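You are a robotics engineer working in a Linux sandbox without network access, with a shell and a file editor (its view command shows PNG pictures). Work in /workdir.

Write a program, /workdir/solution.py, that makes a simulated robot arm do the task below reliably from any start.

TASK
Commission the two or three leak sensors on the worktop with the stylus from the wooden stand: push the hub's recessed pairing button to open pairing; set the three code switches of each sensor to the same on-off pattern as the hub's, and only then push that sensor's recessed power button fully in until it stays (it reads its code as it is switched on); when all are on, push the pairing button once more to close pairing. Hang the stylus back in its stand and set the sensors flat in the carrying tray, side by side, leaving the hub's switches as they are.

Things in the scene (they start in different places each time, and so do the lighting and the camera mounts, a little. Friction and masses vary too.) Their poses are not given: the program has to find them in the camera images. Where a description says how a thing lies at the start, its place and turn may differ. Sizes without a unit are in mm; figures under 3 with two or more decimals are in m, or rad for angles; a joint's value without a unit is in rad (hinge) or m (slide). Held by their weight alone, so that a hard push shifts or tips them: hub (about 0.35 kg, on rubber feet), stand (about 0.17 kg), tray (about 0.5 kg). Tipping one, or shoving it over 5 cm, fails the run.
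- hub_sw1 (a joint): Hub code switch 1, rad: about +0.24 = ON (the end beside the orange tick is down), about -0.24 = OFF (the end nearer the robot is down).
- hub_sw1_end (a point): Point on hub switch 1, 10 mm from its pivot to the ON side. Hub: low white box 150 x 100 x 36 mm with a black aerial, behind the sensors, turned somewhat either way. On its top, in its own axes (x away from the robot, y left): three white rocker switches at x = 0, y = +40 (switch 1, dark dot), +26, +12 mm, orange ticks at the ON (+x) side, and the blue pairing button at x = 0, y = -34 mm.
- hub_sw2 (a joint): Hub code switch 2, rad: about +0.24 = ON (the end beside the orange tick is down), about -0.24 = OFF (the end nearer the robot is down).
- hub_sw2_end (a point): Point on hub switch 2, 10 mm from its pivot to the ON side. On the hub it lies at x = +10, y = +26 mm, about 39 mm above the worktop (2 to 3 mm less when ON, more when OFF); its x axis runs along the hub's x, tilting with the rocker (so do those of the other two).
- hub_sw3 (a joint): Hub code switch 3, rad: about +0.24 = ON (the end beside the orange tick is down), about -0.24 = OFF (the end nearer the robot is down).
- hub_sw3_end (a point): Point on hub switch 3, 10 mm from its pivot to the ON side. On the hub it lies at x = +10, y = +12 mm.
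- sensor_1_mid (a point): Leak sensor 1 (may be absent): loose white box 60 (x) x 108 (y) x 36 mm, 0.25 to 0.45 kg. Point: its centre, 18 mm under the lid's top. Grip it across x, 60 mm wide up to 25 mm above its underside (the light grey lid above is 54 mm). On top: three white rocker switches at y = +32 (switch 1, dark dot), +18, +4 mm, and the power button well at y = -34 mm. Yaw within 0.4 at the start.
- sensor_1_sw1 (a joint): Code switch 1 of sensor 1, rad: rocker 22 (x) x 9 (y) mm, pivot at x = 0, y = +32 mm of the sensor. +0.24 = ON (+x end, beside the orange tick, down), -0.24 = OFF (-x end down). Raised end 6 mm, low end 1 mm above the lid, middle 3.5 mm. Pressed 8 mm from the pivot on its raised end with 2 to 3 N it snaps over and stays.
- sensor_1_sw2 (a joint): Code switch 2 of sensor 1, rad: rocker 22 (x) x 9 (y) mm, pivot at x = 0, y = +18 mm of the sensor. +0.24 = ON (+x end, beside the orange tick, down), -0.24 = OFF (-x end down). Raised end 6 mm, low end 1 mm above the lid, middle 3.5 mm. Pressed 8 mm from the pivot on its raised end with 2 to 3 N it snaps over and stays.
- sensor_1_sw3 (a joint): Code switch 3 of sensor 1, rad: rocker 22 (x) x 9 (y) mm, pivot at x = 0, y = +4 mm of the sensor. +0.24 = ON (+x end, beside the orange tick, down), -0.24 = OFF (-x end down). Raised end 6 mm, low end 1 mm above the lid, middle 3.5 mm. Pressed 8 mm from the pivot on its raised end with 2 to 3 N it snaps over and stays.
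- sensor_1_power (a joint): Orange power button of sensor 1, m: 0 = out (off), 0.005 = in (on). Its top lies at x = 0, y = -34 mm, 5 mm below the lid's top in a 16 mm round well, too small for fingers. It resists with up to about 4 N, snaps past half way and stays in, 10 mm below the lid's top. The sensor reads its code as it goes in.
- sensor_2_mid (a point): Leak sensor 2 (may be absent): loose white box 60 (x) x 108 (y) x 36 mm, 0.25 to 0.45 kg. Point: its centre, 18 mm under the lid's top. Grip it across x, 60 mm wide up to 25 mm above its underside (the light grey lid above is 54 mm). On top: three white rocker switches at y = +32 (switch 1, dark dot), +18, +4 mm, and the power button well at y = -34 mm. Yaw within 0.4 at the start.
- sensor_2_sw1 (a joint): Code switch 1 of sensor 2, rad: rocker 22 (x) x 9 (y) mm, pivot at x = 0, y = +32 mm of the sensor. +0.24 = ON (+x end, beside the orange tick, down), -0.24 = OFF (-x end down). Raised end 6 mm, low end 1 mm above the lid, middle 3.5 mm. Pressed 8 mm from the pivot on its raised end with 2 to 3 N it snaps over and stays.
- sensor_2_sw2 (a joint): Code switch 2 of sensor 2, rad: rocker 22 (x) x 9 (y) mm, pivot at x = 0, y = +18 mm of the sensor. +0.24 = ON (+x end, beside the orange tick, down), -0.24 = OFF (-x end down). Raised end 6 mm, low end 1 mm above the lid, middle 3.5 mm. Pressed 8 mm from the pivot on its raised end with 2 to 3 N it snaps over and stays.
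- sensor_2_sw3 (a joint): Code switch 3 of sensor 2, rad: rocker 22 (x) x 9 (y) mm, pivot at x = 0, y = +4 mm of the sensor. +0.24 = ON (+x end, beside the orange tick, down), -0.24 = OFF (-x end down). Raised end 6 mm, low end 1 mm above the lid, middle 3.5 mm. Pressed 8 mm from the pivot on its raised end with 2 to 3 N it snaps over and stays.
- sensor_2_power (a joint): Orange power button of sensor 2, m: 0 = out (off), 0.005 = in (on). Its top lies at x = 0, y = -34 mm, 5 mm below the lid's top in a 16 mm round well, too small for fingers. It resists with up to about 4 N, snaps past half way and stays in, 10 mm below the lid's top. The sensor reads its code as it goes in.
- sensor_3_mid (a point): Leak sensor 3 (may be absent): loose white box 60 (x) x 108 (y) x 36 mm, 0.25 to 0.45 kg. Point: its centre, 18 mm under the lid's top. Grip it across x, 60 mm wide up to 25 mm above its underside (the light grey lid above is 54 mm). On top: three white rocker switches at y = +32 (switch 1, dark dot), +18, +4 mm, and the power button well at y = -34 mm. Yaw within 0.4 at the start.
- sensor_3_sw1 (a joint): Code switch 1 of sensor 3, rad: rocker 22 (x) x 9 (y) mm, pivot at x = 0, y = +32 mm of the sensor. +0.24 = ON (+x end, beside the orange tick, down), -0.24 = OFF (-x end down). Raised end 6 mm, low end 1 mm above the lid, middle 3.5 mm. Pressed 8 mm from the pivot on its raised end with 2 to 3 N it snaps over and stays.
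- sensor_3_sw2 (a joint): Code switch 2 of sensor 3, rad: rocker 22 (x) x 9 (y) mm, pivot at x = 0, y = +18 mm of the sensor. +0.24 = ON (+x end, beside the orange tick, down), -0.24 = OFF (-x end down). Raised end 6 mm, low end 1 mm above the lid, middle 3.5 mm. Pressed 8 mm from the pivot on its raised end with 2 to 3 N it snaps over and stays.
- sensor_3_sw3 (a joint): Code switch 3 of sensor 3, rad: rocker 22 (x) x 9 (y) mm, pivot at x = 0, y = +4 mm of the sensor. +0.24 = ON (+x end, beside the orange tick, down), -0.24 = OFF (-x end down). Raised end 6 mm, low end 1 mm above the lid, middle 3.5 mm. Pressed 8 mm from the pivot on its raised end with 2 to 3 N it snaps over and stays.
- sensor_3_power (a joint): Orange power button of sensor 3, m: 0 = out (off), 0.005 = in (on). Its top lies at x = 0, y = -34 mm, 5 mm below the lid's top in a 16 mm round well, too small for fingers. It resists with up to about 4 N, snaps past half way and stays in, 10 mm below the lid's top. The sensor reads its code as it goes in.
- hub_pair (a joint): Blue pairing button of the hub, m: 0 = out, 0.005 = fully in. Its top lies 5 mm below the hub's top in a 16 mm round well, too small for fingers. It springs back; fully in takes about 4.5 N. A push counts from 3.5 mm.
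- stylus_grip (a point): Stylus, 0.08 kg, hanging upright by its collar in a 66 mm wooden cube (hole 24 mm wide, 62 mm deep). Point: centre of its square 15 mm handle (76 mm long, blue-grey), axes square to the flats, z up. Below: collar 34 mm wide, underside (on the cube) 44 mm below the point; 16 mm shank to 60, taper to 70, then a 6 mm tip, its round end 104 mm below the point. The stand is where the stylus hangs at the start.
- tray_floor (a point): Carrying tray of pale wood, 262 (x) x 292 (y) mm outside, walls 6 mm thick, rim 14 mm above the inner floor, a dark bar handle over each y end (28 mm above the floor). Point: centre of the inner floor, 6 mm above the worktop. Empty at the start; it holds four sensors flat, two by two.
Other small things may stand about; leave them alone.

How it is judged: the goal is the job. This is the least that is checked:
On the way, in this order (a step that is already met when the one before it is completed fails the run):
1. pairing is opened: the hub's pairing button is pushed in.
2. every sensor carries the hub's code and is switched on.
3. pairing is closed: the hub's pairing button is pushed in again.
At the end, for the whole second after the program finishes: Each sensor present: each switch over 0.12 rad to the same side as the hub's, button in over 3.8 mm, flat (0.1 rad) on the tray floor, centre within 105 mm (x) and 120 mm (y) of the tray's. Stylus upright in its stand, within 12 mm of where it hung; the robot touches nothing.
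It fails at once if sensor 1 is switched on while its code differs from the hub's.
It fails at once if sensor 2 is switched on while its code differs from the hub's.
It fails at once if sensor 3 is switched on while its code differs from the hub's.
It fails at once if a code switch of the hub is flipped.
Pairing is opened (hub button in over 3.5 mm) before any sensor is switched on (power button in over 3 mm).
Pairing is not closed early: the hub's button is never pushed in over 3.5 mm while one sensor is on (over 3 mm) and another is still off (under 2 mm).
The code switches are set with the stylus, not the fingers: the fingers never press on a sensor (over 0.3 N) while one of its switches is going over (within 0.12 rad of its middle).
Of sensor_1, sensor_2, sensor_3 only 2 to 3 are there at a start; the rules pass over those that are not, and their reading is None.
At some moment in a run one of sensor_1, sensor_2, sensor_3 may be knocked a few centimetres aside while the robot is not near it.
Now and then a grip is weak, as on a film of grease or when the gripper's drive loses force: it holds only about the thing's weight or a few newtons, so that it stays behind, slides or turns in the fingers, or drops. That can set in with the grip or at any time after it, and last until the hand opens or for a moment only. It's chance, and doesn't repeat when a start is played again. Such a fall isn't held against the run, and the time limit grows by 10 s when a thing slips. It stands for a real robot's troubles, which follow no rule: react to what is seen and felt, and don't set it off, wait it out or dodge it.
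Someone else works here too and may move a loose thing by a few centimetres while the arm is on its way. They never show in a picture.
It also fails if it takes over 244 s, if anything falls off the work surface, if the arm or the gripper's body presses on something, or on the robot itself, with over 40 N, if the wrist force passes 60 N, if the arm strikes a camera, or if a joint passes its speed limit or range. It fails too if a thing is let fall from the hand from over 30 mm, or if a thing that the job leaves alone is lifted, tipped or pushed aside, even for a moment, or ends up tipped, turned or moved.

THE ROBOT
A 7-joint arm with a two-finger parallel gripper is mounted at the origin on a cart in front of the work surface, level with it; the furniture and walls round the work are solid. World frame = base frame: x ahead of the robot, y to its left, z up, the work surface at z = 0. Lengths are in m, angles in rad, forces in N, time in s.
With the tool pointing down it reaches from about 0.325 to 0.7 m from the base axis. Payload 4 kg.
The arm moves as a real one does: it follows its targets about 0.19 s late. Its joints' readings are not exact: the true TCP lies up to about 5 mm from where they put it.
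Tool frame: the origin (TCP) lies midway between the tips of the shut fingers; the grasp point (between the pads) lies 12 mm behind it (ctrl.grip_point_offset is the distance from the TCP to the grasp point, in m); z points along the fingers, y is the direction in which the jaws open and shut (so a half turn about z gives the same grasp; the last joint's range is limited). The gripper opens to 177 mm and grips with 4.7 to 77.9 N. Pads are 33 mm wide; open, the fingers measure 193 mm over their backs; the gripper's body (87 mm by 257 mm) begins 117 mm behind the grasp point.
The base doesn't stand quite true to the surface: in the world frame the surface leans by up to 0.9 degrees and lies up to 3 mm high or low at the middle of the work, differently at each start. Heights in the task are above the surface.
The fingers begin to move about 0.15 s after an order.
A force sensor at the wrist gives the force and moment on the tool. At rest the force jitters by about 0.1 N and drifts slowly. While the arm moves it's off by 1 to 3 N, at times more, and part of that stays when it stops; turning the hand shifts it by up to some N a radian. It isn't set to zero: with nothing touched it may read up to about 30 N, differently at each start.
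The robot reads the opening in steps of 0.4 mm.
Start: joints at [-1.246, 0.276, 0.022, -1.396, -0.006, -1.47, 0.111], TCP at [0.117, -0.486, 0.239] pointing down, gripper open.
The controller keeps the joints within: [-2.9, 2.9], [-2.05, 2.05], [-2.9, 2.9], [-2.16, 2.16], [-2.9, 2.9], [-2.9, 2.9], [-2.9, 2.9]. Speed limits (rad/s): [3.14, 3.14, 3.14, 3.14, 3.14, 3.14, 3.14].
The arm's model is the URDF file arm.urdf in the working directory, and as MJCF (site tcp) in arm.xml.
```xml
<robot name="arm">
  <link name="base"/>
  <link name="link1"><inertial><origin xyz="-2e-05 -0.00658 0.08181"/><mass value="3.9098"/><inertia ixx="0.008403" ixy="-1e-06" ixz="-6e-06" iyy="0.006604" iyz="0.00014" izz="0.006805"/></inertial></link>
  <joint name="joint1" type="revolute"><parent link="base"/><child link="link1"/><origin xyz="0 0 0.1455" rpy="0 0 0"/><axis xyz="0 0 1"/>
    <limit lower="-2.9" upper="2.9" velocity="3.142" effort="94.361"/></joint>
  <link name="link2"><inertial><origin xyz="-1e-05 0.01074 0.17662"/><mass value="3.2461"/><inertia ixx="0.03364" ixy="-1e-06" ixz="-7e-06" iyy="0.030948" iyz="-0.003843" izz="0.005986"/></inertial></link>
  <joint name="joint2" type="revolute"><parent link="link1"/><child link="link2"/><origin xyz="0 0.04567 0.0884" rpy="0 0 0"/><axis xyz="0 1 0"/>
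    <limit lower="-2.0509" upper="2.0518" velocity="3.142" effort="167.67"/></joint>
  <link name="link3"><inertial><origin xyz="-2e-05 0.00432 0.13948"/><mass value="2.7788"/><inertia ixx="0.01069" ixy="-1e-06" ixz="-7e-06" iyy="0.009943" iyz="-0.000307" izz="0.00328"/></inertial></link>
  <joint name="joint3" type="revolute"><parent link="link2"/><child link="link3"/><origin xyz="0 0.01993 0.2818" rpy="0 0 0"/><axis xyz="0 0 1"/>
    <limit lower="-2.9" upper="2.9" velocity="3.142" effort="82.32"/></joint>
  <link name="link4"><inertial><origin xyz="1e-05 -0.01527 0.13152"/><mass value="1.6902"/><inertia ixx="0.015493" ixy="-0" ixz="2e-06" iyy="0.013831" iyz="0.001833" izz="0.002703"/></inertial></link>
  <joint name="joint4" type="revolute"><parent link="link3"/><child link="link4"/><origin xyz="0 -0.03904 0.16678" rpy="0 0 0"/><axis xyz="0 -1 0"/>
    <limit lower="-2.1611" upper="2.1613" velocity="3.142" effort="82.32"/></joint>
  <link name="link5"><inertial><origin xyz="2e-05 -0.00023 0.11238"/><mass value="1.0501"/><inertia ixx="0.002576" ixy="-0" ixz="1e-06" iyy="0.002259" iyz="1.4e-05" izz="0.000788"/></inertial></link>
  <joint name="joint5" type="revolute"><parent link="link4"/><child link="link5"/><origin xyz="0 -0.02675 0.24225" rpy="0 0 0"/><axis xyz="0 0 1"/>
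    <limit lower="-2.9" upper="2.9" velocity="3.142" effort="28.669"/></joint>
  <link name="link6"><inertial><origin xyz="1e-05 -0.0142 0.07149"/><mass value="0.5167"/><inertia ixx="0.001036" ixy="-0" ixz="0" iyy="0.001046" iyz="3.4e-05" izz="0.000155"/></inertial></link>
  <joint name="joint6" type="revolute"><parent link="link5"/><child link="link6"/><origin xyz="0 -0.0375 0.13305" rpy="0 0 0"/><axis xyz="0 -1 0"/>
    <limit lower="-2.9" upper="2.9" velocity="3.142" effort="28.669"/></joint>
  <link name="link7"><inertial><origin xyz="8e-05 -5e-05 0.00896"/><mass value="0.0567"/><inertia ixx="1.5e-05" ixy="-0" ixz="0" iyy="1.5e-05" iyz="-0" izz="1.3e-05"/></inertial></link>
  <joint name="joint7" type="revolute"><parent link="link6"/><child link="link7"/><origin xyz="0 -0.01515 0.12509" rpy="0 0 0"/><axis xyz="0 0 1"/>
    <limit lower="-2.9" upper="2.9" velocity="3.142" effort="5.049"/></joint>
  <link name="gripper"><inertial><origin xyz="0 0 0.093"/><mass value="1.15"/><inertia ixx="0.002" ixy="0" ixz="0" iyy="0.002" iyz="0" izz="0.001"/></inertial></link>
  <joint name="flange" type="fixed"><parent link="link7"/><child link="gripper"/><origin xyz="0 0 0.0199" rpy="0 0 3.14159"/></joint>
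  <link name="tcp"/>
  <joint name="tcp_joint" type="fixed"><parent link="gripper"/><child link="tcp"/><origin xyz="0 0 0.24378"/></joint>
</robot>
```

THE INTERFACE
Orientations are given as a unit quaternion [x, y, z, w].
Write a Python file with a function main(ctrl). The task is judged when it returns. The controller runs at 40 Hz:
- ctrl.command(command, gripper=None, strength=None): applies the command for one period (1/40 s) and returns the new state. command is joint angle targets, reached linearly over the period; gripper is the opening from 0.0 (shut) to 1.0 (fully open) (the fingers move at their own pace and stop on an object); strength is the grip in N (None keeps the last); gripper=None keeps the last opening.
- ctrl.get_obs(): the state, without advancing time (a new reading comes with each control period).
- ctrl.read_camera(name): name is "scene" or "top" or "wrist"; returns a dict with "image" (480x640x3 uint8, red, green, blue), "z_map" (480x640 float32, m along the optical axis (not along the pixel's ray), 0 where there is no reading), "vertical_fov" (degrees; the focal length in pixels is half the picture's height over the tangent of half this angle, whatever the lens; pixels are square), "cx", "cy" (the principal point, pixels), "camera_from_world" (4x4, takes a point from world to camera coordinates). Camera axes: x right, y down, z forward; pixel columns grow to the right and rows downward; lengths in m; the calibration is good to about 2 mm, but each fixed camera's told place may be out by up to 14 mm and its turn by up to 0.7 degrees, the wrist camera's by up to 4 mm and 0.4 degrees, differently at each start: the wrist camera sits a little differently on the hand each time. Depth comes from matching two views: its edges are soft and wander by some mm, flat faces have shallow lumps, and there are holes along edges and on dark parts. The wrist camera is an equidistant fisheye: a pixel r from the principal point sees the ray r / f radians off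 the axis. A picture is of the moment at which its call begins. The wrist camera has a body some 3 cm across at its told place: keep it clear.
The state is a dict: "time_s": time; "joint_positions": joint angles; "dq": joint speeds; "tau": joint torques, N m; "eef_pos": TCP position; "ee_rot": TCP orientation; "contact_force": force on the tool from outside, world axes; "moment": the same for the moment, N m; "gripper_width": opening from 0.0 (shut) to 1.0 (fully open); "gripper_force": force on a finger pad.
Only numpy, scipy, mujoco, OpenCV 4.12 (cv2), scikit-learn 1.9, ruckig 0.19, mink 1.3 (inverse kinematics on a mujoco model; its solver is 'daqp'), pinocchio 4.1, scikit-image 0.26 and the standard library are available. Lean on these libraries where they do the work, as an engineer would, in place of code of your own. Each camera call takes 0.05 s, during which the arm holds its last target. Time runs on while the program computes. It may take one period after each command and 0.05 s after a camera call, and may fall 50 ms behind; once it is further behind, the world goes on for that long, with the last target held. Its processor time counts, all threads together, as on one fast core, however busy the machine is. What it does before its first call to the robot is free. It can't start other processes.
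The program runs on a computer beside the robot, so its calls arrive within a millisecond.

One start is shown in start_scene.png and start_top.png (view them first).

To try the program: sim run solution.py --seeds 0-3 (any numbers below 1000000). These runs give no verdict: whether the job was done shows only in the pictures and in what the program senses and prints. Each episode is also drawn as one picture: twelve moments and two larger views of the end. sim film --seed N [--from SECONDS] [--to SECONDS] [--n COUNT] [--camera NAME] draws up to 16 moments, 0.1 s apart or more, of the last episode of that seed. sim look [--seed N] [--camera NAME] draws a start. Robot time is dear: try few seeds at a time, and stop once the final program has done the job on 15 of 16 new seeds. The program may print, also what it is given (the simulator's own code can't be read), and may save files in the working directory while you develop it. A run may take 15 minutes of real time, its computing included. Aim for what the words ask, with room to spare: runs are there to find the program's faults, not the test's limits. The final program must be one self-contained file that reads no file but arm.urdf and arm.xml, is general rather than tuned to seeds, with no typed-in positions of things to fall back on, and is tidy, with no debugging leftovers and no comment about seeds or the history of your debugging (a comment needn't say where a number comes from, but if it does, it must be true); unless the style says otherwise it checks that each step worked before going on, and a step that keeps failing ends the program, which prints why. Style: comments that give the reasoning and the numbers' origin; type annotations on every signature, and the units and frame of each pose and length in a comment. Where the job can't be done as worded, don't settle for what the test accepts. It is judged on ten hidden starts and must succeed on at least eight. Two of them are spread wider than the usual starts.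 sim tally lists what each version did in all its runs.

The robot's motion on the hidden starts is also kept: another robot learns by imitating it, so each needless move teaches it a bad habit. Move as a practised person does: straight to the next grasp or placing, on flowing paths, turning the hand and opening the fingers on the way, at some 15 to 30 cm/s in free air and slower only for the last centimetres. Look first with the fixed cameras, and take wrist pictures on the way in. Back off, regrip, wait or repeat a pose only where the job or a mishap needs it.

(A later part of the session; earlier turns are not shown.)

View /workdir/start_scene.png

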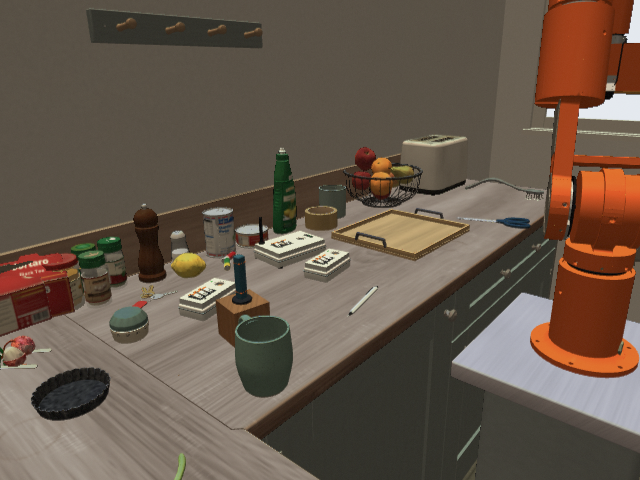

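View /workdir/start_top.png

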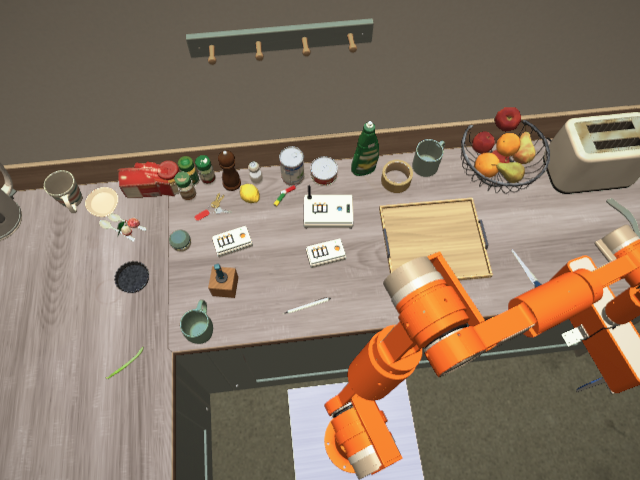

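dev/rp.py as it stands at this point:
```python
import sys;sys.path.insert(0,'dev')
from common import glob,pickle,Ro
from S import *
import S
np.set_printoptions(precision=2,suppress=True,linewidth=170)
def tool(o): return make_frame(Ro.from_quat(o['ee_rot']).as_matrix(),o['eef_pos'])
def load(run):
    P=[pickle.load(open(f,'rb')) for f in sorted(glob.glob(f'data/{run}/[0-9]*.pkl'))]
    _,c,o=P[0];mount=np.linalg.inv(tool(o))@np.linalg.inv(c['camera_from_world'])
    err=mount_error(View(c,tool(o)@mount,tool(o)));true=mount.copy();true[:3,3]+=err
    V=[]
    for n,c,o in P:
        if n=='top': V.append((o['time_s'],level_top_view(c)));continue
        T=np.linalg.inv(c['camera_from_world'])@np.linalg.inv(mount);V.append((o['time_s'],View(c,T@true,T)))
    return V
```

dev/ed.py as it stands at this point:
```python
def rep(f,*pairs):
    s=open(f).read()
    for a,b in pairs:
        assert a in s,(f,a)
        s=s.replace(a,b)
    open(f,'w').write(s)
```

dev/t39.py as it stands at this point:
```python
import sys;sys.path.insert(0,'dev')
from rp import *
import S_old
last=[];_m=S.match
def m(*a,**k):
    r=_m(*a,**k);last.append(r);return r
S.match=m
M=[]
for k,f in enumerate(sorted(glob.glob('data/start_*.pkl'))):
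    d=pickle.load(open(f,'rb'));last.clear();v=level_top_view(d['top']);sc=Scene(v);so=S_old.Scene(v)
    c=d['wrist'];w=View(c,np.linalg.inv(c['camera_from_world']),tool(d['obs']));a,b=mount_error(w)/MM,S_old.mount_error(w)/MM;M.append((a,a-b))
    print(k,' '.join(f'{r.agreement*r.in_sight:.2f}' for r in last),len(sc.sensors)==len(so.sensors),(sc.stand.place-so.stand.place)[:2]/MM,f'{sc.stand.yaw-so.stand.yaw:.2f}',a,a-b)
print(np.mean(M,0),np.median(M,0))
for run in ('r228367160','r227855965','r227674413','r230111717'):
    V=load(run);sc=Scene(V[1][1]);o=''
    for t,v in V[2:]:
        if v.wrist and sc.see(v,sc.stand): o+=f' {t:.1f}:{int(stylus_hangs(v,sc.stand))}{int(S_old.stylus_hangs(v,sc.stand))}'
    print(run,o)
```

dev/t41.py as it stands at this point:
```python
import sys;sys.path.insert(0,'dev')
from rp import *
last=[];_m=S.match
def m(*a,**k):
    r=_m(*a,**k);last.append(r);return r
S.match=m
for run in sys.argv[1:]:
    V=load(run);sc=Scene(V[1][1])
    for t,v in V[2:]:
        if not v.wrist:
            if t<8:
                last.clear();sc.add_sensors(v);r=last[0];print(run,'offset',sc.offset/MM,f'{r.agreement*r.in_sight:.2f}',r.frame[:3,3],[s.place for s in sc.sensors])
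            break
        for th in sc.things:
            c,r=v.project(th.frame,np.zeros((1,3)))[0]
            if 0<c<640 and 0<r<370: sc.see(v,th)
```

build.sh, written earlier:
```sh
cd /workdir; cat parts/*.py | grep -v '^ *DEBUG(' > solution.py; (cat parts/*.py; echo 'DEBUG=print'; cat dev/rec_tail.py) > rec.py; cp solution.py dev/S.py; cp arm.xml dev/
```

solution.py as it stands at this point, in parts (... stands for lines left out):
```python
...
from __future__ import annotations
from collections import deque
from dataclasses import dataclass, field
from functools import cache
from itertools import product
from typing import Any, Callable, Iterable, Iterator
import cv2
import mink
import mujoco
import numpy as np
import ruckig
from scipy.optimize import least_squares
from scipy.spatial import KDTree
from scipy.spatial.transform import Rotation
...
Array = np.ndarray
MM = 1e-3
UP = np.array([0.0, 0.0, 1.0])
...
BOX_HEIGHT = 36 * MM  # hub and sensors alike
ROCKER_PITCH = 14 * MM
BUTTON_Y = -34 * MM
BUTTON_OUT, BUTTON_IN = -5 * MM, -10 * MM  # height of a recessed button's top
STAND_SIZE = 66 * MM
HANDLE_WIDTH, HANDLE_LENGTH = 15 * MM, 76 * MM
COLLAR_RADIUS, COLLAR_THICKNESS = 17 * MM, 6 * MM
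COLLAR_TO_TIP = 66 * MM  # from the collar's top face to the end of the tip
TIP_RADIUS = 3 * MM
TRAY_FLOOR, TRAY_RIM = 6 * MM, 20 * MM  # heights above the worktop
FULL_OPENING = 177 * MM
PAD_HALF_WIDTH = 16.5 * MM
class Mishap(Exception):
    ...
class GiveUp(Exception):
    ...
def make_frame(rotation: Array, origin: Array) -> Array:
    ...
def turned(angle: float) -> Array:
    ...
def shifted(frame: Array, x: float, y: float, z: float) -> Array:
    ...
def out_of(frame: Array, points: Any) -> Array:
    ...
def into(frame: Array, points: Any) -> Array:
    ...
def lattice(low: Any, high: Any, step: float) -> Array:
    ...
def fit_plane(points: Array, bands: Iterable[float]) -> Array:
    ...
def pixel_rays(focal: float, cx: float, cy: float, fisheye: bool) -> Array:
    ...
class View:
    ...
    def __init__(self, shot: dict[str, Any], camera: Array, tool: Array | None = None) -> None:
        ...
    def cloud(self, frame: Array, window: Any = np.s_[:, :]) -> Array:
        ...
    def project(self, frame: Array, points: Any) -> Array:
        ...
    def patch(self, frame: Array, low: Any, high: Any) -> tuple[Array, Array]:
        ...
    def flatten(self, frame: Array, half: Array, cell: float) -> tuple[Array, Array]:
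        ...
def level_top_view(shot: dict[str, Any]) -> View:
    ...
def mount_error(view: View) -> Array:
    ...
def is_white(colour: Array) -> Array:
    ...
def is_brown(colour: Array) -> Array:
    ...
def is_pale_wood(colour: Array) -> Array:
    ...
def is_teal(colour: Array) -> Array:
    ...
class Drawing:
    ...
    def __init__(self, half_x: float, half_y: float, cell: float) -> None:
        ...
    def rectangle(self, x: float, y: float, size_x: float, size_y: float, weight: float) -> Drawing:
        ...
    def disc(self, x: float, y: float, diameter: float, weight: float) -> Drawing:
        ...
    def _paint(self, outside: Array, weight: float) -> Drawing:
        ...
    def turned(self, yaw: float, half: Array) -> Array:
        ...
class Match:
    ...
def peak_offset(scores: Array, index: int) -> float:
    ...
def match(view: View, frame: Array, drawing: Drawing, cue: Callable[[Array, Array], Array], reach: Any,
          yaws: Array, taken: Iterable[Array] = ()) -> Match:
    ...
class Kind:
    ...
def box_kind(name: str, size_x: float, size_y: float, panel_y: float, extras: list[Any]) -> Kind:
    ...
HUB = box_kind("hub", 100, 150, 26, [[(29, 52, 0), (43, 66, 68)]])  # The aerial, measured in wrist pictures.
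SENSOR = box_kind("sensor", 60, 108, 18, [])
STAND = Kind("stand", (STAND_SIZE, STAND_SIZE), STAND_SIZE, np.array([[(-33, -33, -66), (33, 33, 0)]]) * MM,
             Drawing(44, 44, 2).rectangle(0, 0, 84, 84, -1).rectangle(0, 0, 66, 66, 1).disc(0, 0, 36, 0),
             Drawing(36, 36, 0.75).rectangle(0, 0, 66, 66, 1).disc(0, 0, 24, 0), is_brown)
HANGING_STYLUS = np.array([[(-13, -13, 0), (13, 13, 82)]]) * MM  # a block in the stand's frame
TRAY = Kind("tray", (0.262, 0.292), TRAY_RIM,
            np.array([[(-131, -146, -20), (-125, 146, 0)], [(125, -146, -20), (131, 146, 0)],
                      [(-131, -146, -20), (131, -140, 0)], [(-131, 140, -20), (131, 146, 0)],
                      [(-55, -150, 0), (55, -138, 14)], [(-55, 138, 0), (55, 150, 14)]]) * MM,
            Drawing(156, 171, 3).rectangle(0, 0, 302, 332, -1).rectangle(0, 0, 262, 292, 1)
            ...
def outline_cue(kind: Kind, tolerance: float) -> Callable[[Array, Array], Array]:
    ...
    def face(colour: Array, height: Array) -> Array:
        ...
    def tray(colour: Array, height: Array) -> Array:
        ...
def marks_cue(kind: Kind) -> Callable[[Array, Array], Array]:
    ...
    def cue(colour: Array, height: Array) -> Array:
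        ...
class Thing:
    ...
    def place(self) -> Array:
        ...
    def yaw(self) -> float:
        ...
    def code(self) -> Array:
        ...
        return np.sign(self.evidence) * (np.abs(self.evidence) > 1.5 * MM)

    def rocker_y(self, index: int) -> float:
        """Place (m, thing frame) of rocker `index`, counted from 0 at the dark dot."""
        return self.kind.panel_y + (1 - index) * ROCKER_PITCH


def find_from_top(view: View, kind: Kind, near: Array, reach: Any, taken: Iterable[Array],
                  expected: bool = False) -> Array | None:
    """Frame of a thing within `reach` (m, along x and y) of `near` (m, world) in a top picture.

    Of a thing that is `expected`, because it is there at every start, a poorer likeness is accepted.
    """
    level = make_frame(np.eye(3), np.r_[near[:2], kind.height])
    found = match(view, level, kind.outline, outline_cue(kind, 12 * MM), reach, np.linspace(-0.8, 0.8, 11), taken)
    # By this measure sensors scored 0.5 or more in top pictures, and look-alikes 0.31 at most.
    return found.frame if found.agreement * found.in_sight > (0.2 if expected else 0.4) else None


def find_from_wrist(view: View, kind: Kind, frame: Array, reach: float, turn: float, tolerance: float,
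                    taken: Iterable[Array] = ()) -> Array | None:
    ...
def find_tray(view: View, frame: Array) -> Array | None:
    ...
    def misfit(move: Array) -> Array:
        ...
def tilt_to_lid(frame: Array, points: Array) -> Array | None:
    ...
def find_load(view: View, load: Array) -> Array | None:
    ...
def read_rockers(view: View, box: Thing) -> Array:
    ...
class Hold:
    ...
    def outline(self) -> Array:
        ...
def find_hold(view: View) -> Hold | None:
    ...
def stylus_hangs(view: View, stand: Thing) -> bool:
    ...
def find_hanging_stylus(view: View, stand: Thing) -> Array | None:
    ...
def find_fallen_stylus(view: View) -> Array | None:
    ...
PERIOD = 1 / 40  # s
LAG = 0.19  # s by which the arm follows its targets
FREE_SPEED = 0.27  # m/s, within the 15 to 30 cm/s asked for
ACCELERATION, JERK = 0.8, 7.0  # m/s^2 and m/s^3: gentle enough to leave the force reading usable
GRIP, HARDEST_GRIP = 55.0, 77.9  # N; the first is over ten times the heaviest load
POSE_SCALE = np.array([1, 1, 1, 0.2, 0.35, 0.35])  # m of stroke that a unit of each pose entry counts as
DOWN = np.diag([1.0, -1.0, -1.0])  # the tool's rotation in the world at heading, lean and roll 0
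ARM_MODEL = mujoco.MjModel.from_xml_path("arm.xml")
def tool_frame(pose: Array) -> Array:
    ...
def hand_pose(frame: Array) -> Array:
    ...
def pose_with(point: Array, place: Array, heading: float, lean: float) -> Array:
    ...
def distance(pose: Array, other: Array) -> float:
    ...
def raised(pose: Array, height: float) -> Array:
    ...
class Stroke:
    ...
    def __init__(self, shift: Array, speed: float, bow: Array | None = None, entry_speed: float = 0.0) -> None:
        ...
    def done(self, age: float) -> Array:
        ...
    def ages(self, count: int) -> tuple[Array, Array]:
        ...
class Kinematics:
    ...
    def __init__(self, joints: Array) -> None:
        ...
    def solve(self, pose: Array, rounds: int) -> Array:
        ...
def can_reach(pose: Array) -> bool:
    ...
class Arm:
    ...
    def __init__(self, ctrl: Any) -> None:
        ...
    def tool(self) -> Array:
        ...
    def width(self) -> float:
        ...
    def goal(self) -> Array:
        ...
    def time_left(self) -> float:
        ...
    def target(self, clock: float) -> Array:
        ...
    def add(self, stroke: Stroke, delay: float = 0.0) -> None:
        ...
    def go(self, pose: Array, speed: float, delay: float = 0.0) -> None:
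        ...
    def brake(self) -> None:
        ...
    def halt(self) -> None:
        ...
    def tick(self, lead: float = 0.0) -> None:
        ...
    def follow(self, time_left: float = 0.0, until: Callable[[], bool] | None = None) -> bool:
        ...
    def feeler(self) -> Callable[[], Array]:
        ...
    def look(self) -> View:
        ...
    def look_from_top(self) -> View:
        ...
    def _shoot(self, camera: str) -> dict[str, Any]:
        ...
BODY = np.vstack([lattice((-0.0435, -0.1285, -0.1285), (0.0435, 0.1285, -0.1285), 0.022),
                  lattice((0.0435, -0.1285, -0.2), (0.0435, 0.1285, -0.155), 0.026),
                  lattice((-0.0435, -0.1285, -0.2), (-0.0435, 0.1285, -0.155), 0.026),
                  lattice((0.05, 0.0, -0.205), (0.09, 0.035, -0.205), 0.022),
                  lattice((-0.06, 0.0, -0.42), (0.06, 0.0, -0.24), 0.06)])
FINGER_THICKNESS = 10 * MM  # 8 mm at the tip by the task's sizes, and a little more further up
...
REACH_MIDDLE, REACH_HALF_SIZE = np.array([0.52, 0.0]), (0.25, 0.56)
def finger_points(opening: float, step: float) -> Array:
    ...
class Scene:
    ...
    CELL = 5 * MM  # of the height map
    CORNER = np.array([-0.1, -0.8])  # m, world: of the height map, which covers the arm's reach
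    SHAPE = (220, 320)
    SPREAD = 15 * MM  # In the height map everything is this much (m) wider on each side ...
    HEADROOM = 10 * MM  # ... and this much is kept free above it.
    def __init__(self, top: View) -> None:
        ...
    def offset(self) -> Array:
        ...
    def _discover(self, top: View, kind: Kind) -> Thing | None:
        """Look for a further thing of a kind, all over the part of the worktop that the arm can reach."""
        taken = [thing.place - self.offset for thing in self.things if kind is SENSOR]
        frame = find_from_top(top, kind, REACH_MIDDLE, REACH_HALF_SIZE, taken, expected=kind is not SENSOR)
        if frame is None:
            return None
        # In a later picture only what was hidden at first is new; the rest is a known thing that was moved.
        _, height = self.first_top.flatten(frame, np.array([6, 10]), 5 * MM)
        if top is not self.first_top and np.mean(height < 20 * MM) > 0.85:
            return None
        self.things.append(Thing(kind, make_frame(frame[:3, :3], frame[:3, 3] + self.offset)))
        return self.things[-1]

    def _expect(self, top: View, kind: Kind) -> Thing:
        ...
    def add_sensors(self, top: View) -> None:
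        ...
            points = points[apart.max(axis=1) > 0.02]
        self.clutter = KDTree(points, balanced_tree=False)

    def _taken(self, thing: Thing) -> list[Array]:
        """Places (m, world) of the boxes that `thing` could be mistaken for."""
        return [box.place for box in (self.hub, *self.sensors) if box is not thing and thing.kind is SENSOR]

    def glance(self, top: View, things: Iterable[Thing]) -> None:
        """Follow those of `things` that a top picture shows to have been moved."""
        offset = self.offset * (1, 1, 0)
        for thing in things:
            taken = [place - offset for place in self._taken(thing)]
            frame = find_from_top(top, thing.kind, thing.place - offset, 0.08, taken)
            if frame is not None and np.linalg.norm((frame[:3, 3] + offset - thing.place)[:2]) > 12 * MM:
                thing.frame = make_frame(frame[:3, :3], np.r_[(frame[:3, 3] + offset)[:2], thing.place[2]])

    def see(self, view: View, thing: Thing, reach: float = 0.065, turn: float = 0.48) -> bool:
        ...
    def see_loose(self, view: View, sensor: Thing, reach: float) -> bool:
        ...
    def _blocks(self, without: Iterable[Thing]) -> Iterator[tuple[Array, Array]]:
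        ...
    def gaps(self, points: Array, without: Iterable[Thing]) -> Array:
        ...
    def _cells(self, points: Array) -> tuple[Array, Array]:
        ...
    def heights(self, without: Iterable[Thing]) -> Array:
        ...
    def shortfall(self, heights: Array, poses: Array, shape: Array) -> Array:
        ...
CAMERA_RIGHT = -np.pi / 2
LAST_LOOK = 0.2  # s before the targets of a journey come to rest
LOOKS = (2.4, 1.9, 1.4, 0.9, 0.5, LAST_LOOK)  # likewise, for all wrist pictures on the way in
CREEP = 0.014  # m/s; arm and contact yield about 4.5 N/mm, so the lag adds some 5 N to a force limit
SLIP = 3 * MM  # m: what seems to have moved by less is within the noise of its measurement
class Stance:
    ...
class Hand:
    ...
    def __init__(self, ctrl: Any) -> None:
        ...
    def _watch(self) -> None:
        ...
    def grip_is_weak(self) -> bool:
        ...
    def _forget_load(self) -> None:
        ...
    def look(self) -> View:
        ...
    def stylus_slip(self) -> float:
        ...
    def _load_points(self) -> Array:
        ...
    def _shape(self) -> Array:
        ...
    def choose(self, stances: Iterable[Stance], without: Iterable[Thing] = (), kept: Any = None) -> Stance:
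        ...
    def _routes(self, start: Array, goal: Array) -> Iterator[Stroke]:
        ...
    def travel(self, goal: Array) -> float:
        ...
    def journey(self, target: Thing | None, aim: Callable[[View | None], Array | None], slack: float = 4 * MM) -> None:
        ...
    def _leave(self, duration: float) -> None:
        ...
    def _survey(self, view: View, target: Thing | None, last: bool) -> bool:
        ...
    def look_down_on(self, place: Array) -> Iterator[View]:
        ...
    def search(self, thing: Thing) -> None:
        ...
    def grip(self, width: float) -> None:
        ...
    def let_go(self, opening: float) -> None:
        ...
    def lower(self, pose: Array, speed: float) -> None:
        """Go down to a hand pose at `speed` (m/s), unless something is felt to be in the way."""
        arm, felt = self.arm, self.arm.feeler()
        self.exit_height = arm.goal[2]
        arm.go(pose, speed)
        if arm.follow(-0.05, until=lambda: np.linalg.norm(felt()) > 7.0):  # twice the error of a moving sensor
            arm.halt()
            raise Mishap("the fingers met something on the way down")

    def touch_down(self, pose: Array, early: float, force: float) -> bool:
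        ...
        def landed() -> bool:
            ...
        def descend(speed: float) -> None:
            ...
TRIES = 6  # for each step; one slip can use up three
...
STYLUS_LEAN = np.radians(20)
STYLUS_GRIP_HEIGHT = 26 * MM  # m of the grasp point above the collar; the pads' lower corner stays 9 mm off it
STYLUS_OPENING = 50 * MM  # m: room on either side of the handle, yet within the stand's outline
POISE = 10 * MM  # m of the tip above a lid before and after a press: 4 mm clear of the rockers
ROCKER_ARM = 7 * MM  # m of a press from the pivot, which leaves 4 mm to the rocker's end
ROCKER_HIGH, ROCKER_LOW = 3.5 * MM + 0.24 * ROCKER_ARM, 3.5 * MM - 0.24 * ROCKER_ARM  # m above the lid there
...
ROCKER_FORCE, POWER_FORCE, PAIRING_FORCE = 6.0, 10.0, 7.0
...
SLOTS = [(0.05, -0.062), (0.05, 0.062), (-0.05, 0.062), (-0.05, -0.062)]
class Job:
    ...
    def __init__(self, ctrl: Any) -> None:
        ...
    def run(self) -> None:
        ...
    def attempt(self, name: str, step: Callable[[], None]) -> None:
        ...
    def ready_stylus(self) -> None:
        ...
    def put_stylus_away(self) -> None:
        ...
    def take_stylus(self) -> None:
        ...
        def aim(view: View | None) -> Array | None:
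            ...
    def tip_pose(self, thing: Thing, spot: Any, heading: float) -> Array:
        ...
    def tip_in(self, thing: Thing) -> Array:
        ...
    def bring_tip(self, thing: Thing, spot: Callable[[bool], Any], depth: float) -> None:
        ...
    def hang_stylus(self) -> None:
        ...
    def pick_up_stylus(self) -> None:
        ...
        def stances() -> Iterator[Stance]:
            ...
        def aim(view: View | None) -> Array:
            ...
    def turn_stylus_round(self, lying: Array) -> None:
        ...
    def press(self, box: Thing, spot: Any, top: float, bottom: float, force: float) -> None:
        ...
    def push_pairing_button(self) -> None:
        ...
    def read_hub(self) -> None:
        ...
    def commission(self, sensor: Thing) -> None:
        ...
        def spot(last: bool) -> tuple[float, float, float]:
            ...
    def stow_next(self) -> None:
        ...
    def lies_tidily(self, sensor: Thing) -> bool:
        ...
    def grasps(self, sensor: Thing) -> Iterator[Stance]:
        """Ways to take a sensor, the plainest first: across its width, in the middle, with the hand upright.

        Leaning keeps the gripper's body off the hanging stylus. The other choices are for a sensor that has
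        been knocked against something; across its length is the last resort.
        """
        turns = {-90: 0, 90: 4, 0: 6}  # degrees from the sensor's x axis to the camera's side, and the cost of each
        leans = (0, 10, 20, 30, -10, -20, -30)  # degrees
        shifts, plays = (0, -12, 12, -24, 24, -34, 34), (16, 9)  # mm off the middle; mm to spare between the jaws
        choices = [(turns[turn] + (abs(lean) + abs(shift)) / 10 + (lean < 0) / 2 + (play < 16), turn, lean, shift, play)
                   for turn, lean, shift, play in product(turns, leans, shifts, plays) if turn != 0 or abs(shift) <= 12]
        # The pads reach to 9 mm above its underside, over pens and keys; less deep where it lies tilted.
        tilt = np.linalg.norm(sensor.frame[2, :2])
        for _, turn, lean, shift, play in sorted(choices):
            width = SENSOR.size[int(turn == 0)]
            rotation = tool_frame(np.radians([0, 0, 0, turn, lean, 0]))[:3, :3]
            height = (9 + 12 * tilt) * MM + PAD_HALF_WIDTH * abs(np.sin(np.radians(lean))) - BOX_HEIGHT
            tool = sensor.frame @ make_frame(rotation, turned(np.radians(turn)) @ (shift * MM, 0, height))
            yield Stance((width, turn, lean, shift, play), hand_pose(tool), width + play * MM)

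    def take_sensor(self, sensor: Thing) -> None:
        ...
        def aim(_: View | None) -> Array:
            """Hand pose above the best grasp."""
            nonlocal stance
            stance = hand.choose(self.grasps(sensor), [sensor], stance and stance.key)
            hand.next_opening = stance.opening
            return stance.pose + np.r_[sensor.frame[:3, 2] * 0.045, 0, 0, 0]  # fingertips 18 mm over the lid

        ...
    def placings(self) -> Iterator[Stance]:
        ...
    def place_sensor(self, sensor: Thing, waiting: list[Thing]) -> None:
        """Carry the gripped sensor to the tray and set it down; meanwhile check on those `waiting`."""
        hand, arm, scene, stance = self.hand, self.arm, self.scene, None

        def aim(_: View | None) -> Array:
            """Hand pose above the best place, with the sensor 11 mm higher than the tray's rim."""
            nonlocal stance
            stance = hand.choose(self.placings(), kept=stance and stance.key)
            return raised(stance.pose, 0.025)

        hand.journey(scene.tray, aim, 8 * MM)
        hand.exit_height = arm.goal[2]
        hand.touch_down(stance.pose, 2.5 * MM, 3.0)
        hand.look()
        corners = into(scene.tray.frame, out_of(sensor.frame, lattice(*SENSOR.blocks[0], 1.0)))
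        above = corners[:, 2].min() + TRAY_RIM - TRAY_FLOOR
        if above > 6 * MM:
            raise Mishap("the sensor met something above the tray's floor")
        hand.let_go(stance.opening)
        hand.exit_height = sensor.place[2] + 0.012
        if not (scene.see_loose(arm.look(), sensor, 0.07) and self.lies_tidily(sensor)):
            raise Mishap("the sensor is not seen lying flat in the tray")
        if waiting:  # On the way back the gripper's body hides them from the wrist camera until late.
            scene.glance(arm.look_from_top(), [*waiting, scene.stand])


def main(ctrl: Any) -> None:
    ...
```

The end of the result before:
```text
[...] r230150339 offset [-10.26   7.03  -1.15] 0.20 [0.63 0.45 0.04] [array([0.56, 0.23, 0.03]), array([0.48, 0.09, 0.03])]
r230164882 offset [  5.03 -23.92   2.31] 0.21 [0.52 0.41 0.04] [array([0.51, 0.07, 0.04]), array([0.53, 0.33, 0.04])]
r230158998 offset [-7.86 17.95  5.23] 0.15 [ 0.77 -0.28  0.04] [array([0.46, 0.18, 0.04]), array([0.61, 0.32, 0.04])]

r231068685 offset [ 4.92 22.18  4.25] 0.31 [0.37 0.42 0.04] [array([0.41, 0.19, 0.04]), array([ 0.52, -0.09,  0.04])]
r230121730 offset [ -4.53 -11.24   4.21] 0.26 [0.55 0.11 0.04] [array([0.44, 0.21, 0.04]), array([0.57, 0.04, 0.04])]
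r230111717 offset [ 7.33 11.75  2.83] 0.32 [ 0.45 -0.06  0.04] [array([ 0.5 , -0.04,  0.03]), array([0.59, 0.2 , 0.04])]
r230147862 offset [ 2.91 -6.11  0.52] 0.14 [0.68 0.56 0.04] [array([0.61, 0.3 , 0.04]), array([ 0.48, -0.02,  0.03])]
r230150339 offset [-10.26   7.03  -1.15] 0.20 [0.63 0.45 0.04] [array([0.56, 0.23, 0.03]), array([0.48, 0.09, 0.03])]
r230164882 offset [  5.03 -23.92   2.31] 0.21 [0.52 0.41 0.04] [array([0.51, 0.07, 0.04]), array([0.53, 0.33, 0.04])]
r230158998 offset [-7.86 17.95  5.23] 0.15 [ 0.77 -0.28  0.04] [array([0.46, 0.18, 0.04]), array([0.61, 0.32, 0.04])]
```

```bash
cd /workdir && cat > dev/t42.py <<'E'
import sys,copy;sys.path.insert(0,'dev')
from rp import *
Y={}
for k,f in enumerate(sorted(glob.glob('data/start_*.pkl'))):
    d=pickle.load(open(f,'rb'));v=level_top_view(d['top']);sc=Scene(v)
    for th in sc.things: Y.setdefault(th.kind.name,[]).append((*th.place[:2],th.yaw))
    if k in (0,3,4):
        s=sc.sensors[0];c,r=v.project(s.frame,np.zeros((1,3)))[0].astype(int);w=copy.copy(v);w.depth=v.depth.copy();w.depth[r-20:r+20,c-3:c+40]-=.4
        s2=Scene(w);n=len(s2.sensors);s2.add_sensors(level_top_view(d['top2']));print('hidden test',n,'->',len(s2.sensors),s2.gaps(s.place[None],s2.sensors))
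for k,a in Y.items(): print(k,np.min(a,0),np.max(a,0))
V=load('r231068685');t,v=[x for x in V if abs(x[0]-17.6)<.11][0]
def hmap(v,c):
    col,h=v.flatten(make_frame(np.eye(3),np.array(c)),np.array([90,90]),MM);h-=np.nanmedian(h)
    return np.hstack([np.uint8(np.clip(col,0,255))[...,::-1],cv2.applyColorMap(np.uint8(np.clip(np.nan_to_num(h)*12000,0,255)),2)]),h
a,h=hmap(v,(.37,.03,0));print('pen',np.nanpercentile(h[h<.02],(98,99,99.7))/MM)
V=load('r227855965');t,v=V[24];b,h=hmap(v,(.72,.14,0));print('marker',np.nanpercentile(h[60:120,40:140],(90,95,99))/MM)
cv2.imwrite('m.png',cv2.resize(np.vstack([a,b]),None,fx=2.5,fy=2.5))
E
python dev/t42.py
```

View /workdir/m.png

```text
hidden test 2 -> 3 [0.12]
hidden test 2 -> 3 [0.15]
hidden test 2 -> 3 [0.09]
hub [ 0.54 -0.12 -0.33] [0.69 0.12 0.32]
stand [ 0.43  0.32 -0.6 ] [0.62 0.42 0.49]
tray [ 0.43 -0.37 -0.15] [ 0.54 -0.21  0.15]
sensor [ 0.38 -0.11 -0.61] [0.67 0.32 0.8 ]
pen [6.52 7.62 8.2 ]
marker [ 6.18 12.17 14.26]
```

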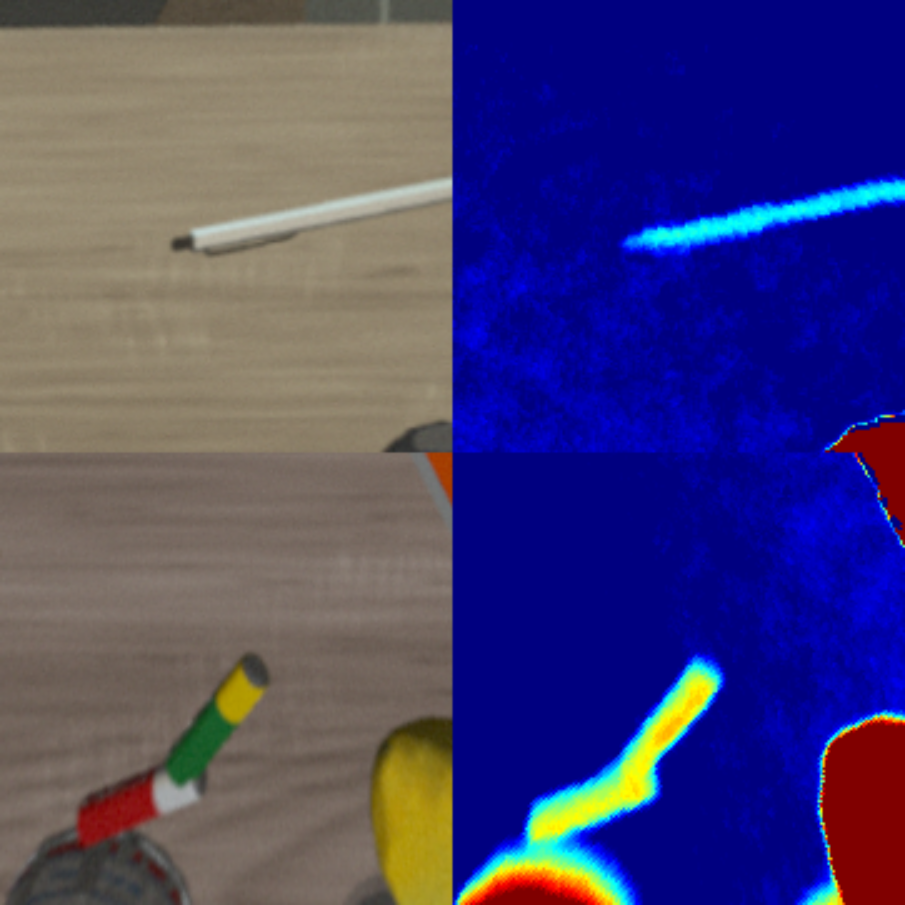

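```bash
cd /workdir && cp dev/S.py dev/S_old.py && python - <<'E'
import sys;sys.path.insert(0,'dev')
from ed import rep
rep('parts/c_things.py',
('''    found = match(view, level, kind.outline, outline_cue(kind, 12 * MM), reach, np.linspace(-0.8, 0.8, 11), taken)
''','''    # A quarter turn in all covers the square things and the hub; sensors may lie more askew than they are said to.
    yaws = np.linspace(-1.28, 1.28, 17) if kind is SENSOR else np.linspace(-0.8, 0.8, 11)
    found = match(view, level, kind.outline, outline_cue(kind, 12 * MM), reach, yaws, taken)
'''))
rep('parts/h_job.py',
("The pads reach to 9 mm above its underside, over pens and keys;","The pads reach to 11 mm above its underside, clear of a pen beside it;"),
("(9 + 12 * tilt)","(11 + 12 * tilt)"),
("# fingertips 18 mm over the lid","# fingertips 20 mm over the lid"))
rep('parts/g_hand.py',
('''            raise Mishap("the fingers met something on the way down")
''','''            if arm.goal[2] > pose[2] + 5 * MM:
                raise Mishap("the fingers met something on the way down")
            arm.go(raised(arm.goal, 2 * MM), speed)  # Just off something so low, the pads still reach deep enough.
            arm.follow(-LAG)
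'''))
E
sh build.sh; awk 'length>120{print FILENAME": "FNR": "length}' solution.py; python dev/t39.py | cut -c1-45 | head -36; python dev/t41.py r231068685 r230111717;  python dev/t42.py | grep sensor; python dev/t36.py | grep -E "^\(|FAIL|slow"
```

```text
0 0.67 0.84 0.42 0.75 0.74 0.66 True [0. 0.] 
1 0.70 0.80 0.46 0.74 0.73 0.74 True [0. 0.] 
2 0.68 0.81 0.53 0.79 0.71 0.32 True [0. 0.] 
3 0.59 0.77 0.45 0.75 0.74 0.71 True [0. 0.] 
4 0.66 0.83 0.49 0.74 0.72 0.63 True [0. 0.] 
5 0.59 0.77 0.42 0.75 0.68 0.68 True [0. 0.] 
6 0.65 0.83 0.47 0.69 0.67 0.64 True [0. 0.] 
7 0.56 0.73 0.47 0.77 0.62 0.24 True [0. 0.] 
8 0.61 0.84 0.45 0.73 0.70 0.71 True [0. 0.] 
9 0.65 0.80 0.50 0.72 0.71 0.65 True [0. 0.] 
10 0.65 0.81 0.49 0.77 0.64 0.16 True [0. 0.]
11 0.67 0.81 0.41 0.79 0.67 0.59 True [0. 0.]
12 0.66 0.80 0.47 0.72 0.70 0.34 True [0. 0.]
13 0.54 0.73 0.42 0.75 0.74 0.74 True [0. 0.]
14 0.59 0.77 0.42 0.74 0.70 0.42 False [0. 0.
15 0.53 0.82 0.38 0.65 0.63 0.53 True [0. 0.]
16 0.65 0.80 0.51 0.78 0.65 0.32 True [0. 0.]
17 0.66 0.82 0.49 0.66 0.58 0.30 True [0. 0.]
18 0.66 0.83 0.48 0.68 0.57 0.30 True [0. 0.]
19 0.56 0.67 0.50 0.74 0.70 0.67 True [0. 0.]
20 0.61 0.78 0.47 0.76 0.76 0.70 True [0. 0.]
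21 0.66 0.82 0.51 0.69 0.61 0.31 True [0. 0.]
22 0.61 0.82 0.43 0.72 0.68 0.31 True [0. 0.]
23 0.61 0.78 0.46 0.68 0.69 0.68 True [0. 0.]
24 0.53 0.82 0.43 0.67 0.54 0.17 True [0. 0.]
25 0.68 0.78 0.44 0.70 0.70 0.67 True [0. 0.]
26 0.65 0.79 0.42 0.71 0.70 0.63 True [0. 0.]
27 0.65 0.75 0.48 0.77 0.73 0.66 True [0. 0.]
28 0.58 0.66 0.44 0.68 0.67 0.33 True [0. 0.]
29 0.61 0.81 0.57 0.69 0.68 0.67 True [0. 0.]
30 0.66 0.81 0.38 0.69 0.60 0.29 True [0. 0.]
31 0.63 0.78 0.47 0.70 0.50 0.34 True [0. 0.]
32 0.65 0.83 0.46 0.69 0.67 0.33 True [0. 0.]
33 0.62 0.80 0.47 0.72 0.70 0.33 True [0. 0.]
34 0.63 0.80 0.40 0.70 0.68 0.67 True [0. 0.]
35 0.59 0.82 0.45 0.79 0.71 0.63 True [0. 0.]
r231068685 offset [ 4.92 22.18  4.25] 0.31 [0.39 0.4  0.04] [array([0.41, 0.19, 0.04]), array([ 0.52, -0.09,  0.04])]
r230111717 offset [ 7.33 11.75  2.83] 0.34 [ 0.45 -0.06  0.04] [array([ 0.5 , -0.04,  0.03]), array([0.59, 0.2 , 0.04])]
sensor [ 0.38 -0.16 -1.28] [0.7  0.32 0.79]
('grasp', (-90, 0, 0, 16)) 734
('grasp', (-90, 10, 0, 16)) 30
('grasp', (-90, 20, 0, 16)) 25
('grasp', (0, -20, 0, 16)) 9
('grasp', (0, 0, 0, 16)) 7
('grasp', (-90, 0, 24, 16)) 4
('grasp', (-90, 0, 0, 9)) 4
('grasp', (-90, 30, 0, 16)) 4
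('grasp', (-90, 0, 12, 16)) 3
('grasp', (-90, 0, -12, 16)) 2
('grasp', (-90, 30, 12, 16)) 2
('grasp', (-90, 10, 12, 16)) 1
('grasp', (-90, 0, -34, 9)) 1
('grasp', (-90, -10, 0, 16)) 1
('grasp', (-90, 0, 24, 9)) 1
('grasp', (-90, 0, -34, 16)) 1
('grasp', (-90, 0, 12, 9)) 1
('grasp', (0, 0, -12, 9)) 1
('grasp', (-90, 10, 12, 9)) 1
('grasp', (-90, -20, -34, 16)) 1
('grasp', (-90, 20, 12, 9)) 1
('grasp', (-90, -30, 12, 16)) 1
('grasp', (-90, 0, -24, 16)) 1
('grasp', (0, 20, 0, 16)) 1
('place', (0, 0), 0) 837
('press', 0) 2209
('press', -15) 85
('press', -30) 28
slowest 0.1206357760000003
```

```bash
cd /workdir && cat > dev/t43.py <<'E'
import sys;sys.path.insert(0,'dev')
from rp import *
last=[];_m=S.match
def m(*a,**k):
    r=_m(*a,**k);last.append(r);return r
S.match=m
rows=[]
for k,f in enumerate(sorted(glob.glob('data/start_*.pkl'))):
    d=pickle.load(open(f,'rb'));last.clear();v=level_top_view(d['top']);sc=Scene(v)
    for r in last[3:]:
        c,h=v.flatten(shifted(r.frame,0,BUTTON_Y,0),np.array([1,1]),3*MM);c=c.reshape(-1,3);i=np.argmax(c[:,0]/c[:,2])
        rows.append((r.agreement*r.in_sight,k,c[i,0]/c[i,2],c[i,0]/c[i,1],*r.frame[:2,3]))
rows=np.array(sorted(rows));print(rows[rows[:,0]<.6]);print(rows[rows[:,0]>=.6].min(0))
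E
python dev/t43.py
```

```text
[[ 0.16 10.    1.23  1.13  0.36  0.34]
 [ 0.17 24.    0.9   0.82  0.31  0.36]
 [ 0.24  7.    1.27  1.14  0.46  0.12]
 [ 0.29 30.    2.76  1.35  0.54  0.29]
 [ 0.3  18.    3.19  1.58  0.58  0.27]
 [ 0.3  17.    3.79  1.54  0.48 -0.03]
 [ 0.31 22.    4.24  1.96  0.61  0.2 ]
 [ 0.31 21.    4.54  1.78  0.63  0.1 ]
 [ 0.32 16.    3.54  1.88  0.51  0.06]
 [ 0.32  2.    4.8   1.96  0.49  0.25]
 [ 0.33 33.    4.83  1.89  0.51  0.23]
 [ 0.33 28.    5.04  2.02  0.59  0.16]
 [ 0.33 32.    4.13  1.66  0.57  0.13]
 [ 0.34 31.    4.08  1.57  0.37  0.23]
 [ 0.34 12.    4.28  1.81  0.6   0.27]
 [ 0.42 14.    1.02  0.99  0.7  -0.16]
 [ 0.5  31.    4.22  1.63  0.6   0.21]
 [ 0.53 15.    3.45  1.74  0.43 -0.11]
 [ 0.54 24.    4.37  1.69  0.58  0.26]
 [ 0.57 18.    3.17  1.52  0.51 -0.08]
 [ 0.58 17.    3.95  1.61  0.54  0.24]
 [ 0.59 11.    5.09  2.08  0.62  0.14]
 [ 0.6  30.    2.75  1.4   0.58  0.31]]
[ 0.61  0.    2.51  1.35  0.38 -0.11]
```

```bash
cd /workdir && python - <<'E'
import sys;sys.path.insert(0,'dev')
from ed import rep
rep('parts/c_things.py',
('''def find_from_top(view: View, kind: Kind, near: Array, reach: Any, taken: Iterable[Array],
                  expected: bool = False) -> Array | None:
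    """Frame of a thing within `reach` (m, along x and y) of `near` (m, world) in a top picture.

    Of a thing that is `expected`, because it is there at every start, a poorer likeness is accepted.
    """
''','''def find_from_top(view: View, kind: Kind, near: Array, reach: Any, taken: Iterable[Array]) -> Array | None:
    """Frame of a thing within `reach` (m, along x and y) of `near` (m, world) in a top picture."""
'''),
('''    # By this measure sensors scored 0.5 or more in top pictures, and look-alikes 0.31 at most.
    return found.frame if found.agreement * found.in_sight > (0.2 if expected else 0.4) else None
''','''    likeness = found.agreement * found.in_sight
    if kind is not SENSOR:  # It is there at every start, so even a poor best fit is the thing.
        return found.frame if likeness > 0.2 else None
    # Sensors scored 0.5 or more, and look-alikes with something orange in the button's place 0.34 at most.
    button, _ = view.flatten(shifted(found.frame, 0, BUTTON_Y, 0), np.array([1, 1]), 3 * MM)
    return found.frame if likeness > 0.42 and (button[..., 0] > 1.8 * button[..., 2]).any() else None
'''))
rep('parts/f_scene.py',(", taken, expected=kind is not SENSOR)",", taken)"),
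("scene.glance","scene.glance")) if False else rep('parts/f_scene.py',(", taken, expected=kind is not SENSOR)",", taken)"))
rep('parts/h_job.py',("[*waiting, scene.stand])","waiting)"))
rep('parts/f_scene.py',
('''    def glance(self, top: View, things: Iterable[Thing]) -> None:
        """Follow those of `things` that a top picture shows to have been moved."""''','''    def glance(self, top: View, sensors: Iterable[Thing]) -> None:
        """Follow those of `sensors` that a top picture shows to have been moved."""'''),
('''        for thing in things:
            taken = [place - offset for place in self._taken(thing)]
            frame = find_from_top(top, thing.kind, thing.place - offset, 0.08, taken)
            if frame is not None and np.linalg.norm((frame[:3, 3] + offset - thing.place)[:2]) > 12 * MM:
                DEBUG('glance', thing.kind.name, (frame[:3, 3] + offset - thing.place) / MM)
                thing.frame = make_frame(frame[:3, :3], np.r_[(frame[:3, 3] + offset)[:2], thing.place[2]])
''','''        for sensor in sensors:
            taken = [place - offset for place in self._taken(sensor)]
            frame = find_from_top(top, SENSOR, sensor.place - offset, 0.08, taken)
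            if frame is not None and np.linalg.norm((frame[:3, 3] + offset - sensor.place)[:2]) > 12 * MM:
                DEBUG('glance', (frame[:3, 3] + offset - sensor.place) / MM)
                sensor.frame = make_frame(frame[:3, :3], np.r_[(frame[:3, 3] + offset)[:2], sensor.place[2]])
'''))
E
sh build.sh; awk 'length>120{print FILENAME": "FNR": "length}' solution.py; python dev/t39.py | head -36 | grep -c True;  python dev/t42.py | head -7; sed -n '/^class Scene/,/def _blocks/p' solution.py
```

```text
36
hidden test 2 -> 3 [0.12]
hidden test 2 -> 3 [0.15]
hidden test 2 -> 3 [0.09]
hub [ 0.54 -0.12 -0.33] [0.69 0.12 0.32]
stand [ 0.43  0.32 -0.6 ] [0.62 0.42 0.49]
tray [ 0.43 -0.37 -0.15] [ 0.54 -0.21  0.15]
sensor [ 0.38 -0.11 -0.61] [0.67 0.32 0.79]
class Scene:
    """The job's things where they were last seen, and the clutter that the top camera showed at the start."""

    CELL = 5 * MM  # of the height map
    CORNER = np.array([-0.1, -0.8])  # m, world: of the height map, which covers the arm's reach
    SHAPE = (220, 320)
    SPREAD = 15 * MM  # In the height map everything is this much (m) wider on each side ...
    HEADROOM = 10 * MM  # ... and this much is kept free above it.

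    def __init__(self, top: View) -> None:
        """Lay out the scene from a top picture."""
        self.first_top = top
        self.things: list[Thing] = []
        self.sensors: list[Thing] = []
        self.errors: list[Array] = []  # m, world: each thing's first wrist sighting less its top sighting
        self.hub, self.stand, self.tray = (self._expect(top, kind) for kind in (HUB, STAND, TRAY))
        self.stylus_in_stand = True
        points = top.cloud(np.eye(4))
        # The arm is the only tall thing within its reach; depth smears some pixels beyond its outline.
        arm = (points[..., 2] > 0.19) & (np.hypot(points[..., 0], points[..., 1]) < 0.72)
        beside_arm = cv2.dilate(np.uint8(arm), np.ones((13, 13), np.uint8)) > 0
        # Lumps in the top camera's depth reach about 12 mm; nothing above 0.5 m is in the hand's way.
        points = points[~beside_arm & (points[..., 2] > 18 * MM) & (points[..., 2] < 0.5) & (points[..., 0] > 0.25)]
        self.clutter = KDTree(points[np.abs(points[:, 1]) < 0.8], balanced_tree=False)
        self.add_sensors(top)

    @property
    def offset(self) -> Array:
        """Shift (m) from the world as the top camera has it to the world as the wrist camera has it."""
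        return np.median(self.errors, axis=0) if self.errors else np.zeros(3)

    def _discover(self, top: View, kind: Kind) -> Thing | None:
        """Look for a further thing of a kind, all over the part of the worktop that the arm can reach."""
        taken = [thing.place - self.offset for thing in self.things if kind is SENSOR]
        frame = find_from_top(top, kind, REACH_MIDDLE, REACH_HALF_SIZE, taken)
        if frame is None:
            return None
        # In a later picture only what was hidden at first is new; the rest is a known thing that was moved.
        _, height = self.first_top.flatten(frame, np.array([6, 10]), 5 * MM)
        if top is not self.first_top and np.mean(height < 20 * MM) > 0.85:
            return None
        self.things.append(Thing(kind, make_frame(frame[:3, :3], frame[:3, 3] + self.offset)))
        return self.things[-1]

    def _expect(self, top: View, kind: Kind) -> Thing:
        """Find a thing that is always there."""
        thing = self._discover(top, kind)
        if thing is None:
            raise GiveUp(f"the top camera does not show the {kind.name}")
        return thing

    def add_sensors(self, top: View) -> None:
        """Add the sensors in a top picture that are not known yet, and take all known things out of the clutter."""
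        while len(self.sensors) < 3 and (sensor := self._discover(top, SENSOR)) is not None:
            self.sensors.append(sensor)
        points = self.clutter.data
        for thing in self.things:
            apart = np.abs(into(thing.frame, points + self.offset)[:, :2]) - np.array(thing.kind.size) / 2
            points = points[apart.max(axis=1) > 0.02]
        self.clutter = KDTree(points, balanced_tree=False)

    def _taken(self, thing: Thing) -> list[Array]:
        """Places (m, world) of the boxes that `thing` could be mistaken for."""
        return [box.place for box in (self.hub, *self.sensors) if box is not thing and thing.kind is SENSOR]

    def glance(self, top: View, sensors: Iterable[Thing]) -> None:
        """Follow those of `sensors` that a top picture shows to have been moved."""
        offset = self.offset * (1, 1, 0)
        for sensor in sensors:
            taken = [place - offset for place in self._taken(sensor)]
            frame = find_from_top(top, SENSOR, sensor.place - offset, 0.08, taken)
            if frame is not None and np.linalg.norm((frame[:3, 3] + offset - sensor.place)[:2]) > 12 * MM:
                sensor.frame = make_frame(frame[:3, :3], np.r_[(frame[:3, 3] + offset)[:2], sensor.place[2]])

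    def see(self, view: View, thing: Thing, reach: float = 0.065, turn: float = 0.48) -> bool:
        """Update a thing, and the rockers of a box, from a wrist picture; returns whether it was found.

        It is looked for within `reach` (m) and `turn` (rad) of where it was: enough for a knock by default.
        """
        # Worktop and arm together may be out by 12 mm in height, until the wrist camera has measured it.
        tolerance = (7 if thing.seen_close else 12) * MM
        if thing.kind is TRAY:
            frame = find_tray(view, thing.frame)
        else:
            frame = find_from_wrist(view, thing.kind, thing.frame, reach, turn, tolerance, self._taken(thing))
        if frame is None:
            return False
        if not thing.seen_close:
            # The top camera is out by much the same for everything, so those not yet seen are corrected too.
            before = self.offset
            self.errors.append(frame[:3, 3] - thing.place + before)
            for other in self.things:
                if not other.seen_close:
                    other.frame[:3, 3] += self.offset - before
        thing.frame, thing.seen_close = frame, True
        if thing.kind in (HUB, SENSOR):
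            # The hub's code never changes, so all its readings add up; of a sensor's, the latest count most.
            readings, memory = read_rockers(view, thing), 1.0 if thing.kind is HUB else 0.5
            thing.evidence = np.where(readings != 0, memory * thing.evidence + readings, thing.evidence)
        return True

    def see_loose(self, view: View, sensor: Thing, reach: float) -> bool:
        """Like `see`, for a sensor that may have come to rest tilted, or at any turn, within `reach` (m)."""
        level = make_frame(turned(sensor.yaw), np.r_[sensor.place[:2], BOX_HEIGHT + self.offset[2]])
        points, colour = view.patch(level, (-reach, -reach, -0.018), (reach, reach, 0.06))
        points = points[is_white(colour)][::3]
        frame = tilt_to_lid(level, points[self.gaps(out_of(level, points), [sensor]) > 3 * MM])
        if frame is None:
            return False
        last = sensor.frame
        sensor.frame = frame if frame[2, 2] < np.cos(0.06) else make_frame(level[:3, :3], frame[:3, 3])
        if self.see(view, sensor, 0.045) or self.see(view, sensor, 0.045, np.pi):
            return True
        sensor.frame = last
        return False

    def _blocks(self, without: Iterable[Thing]) -> Iterator[tuple[Array, Array]]:
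```

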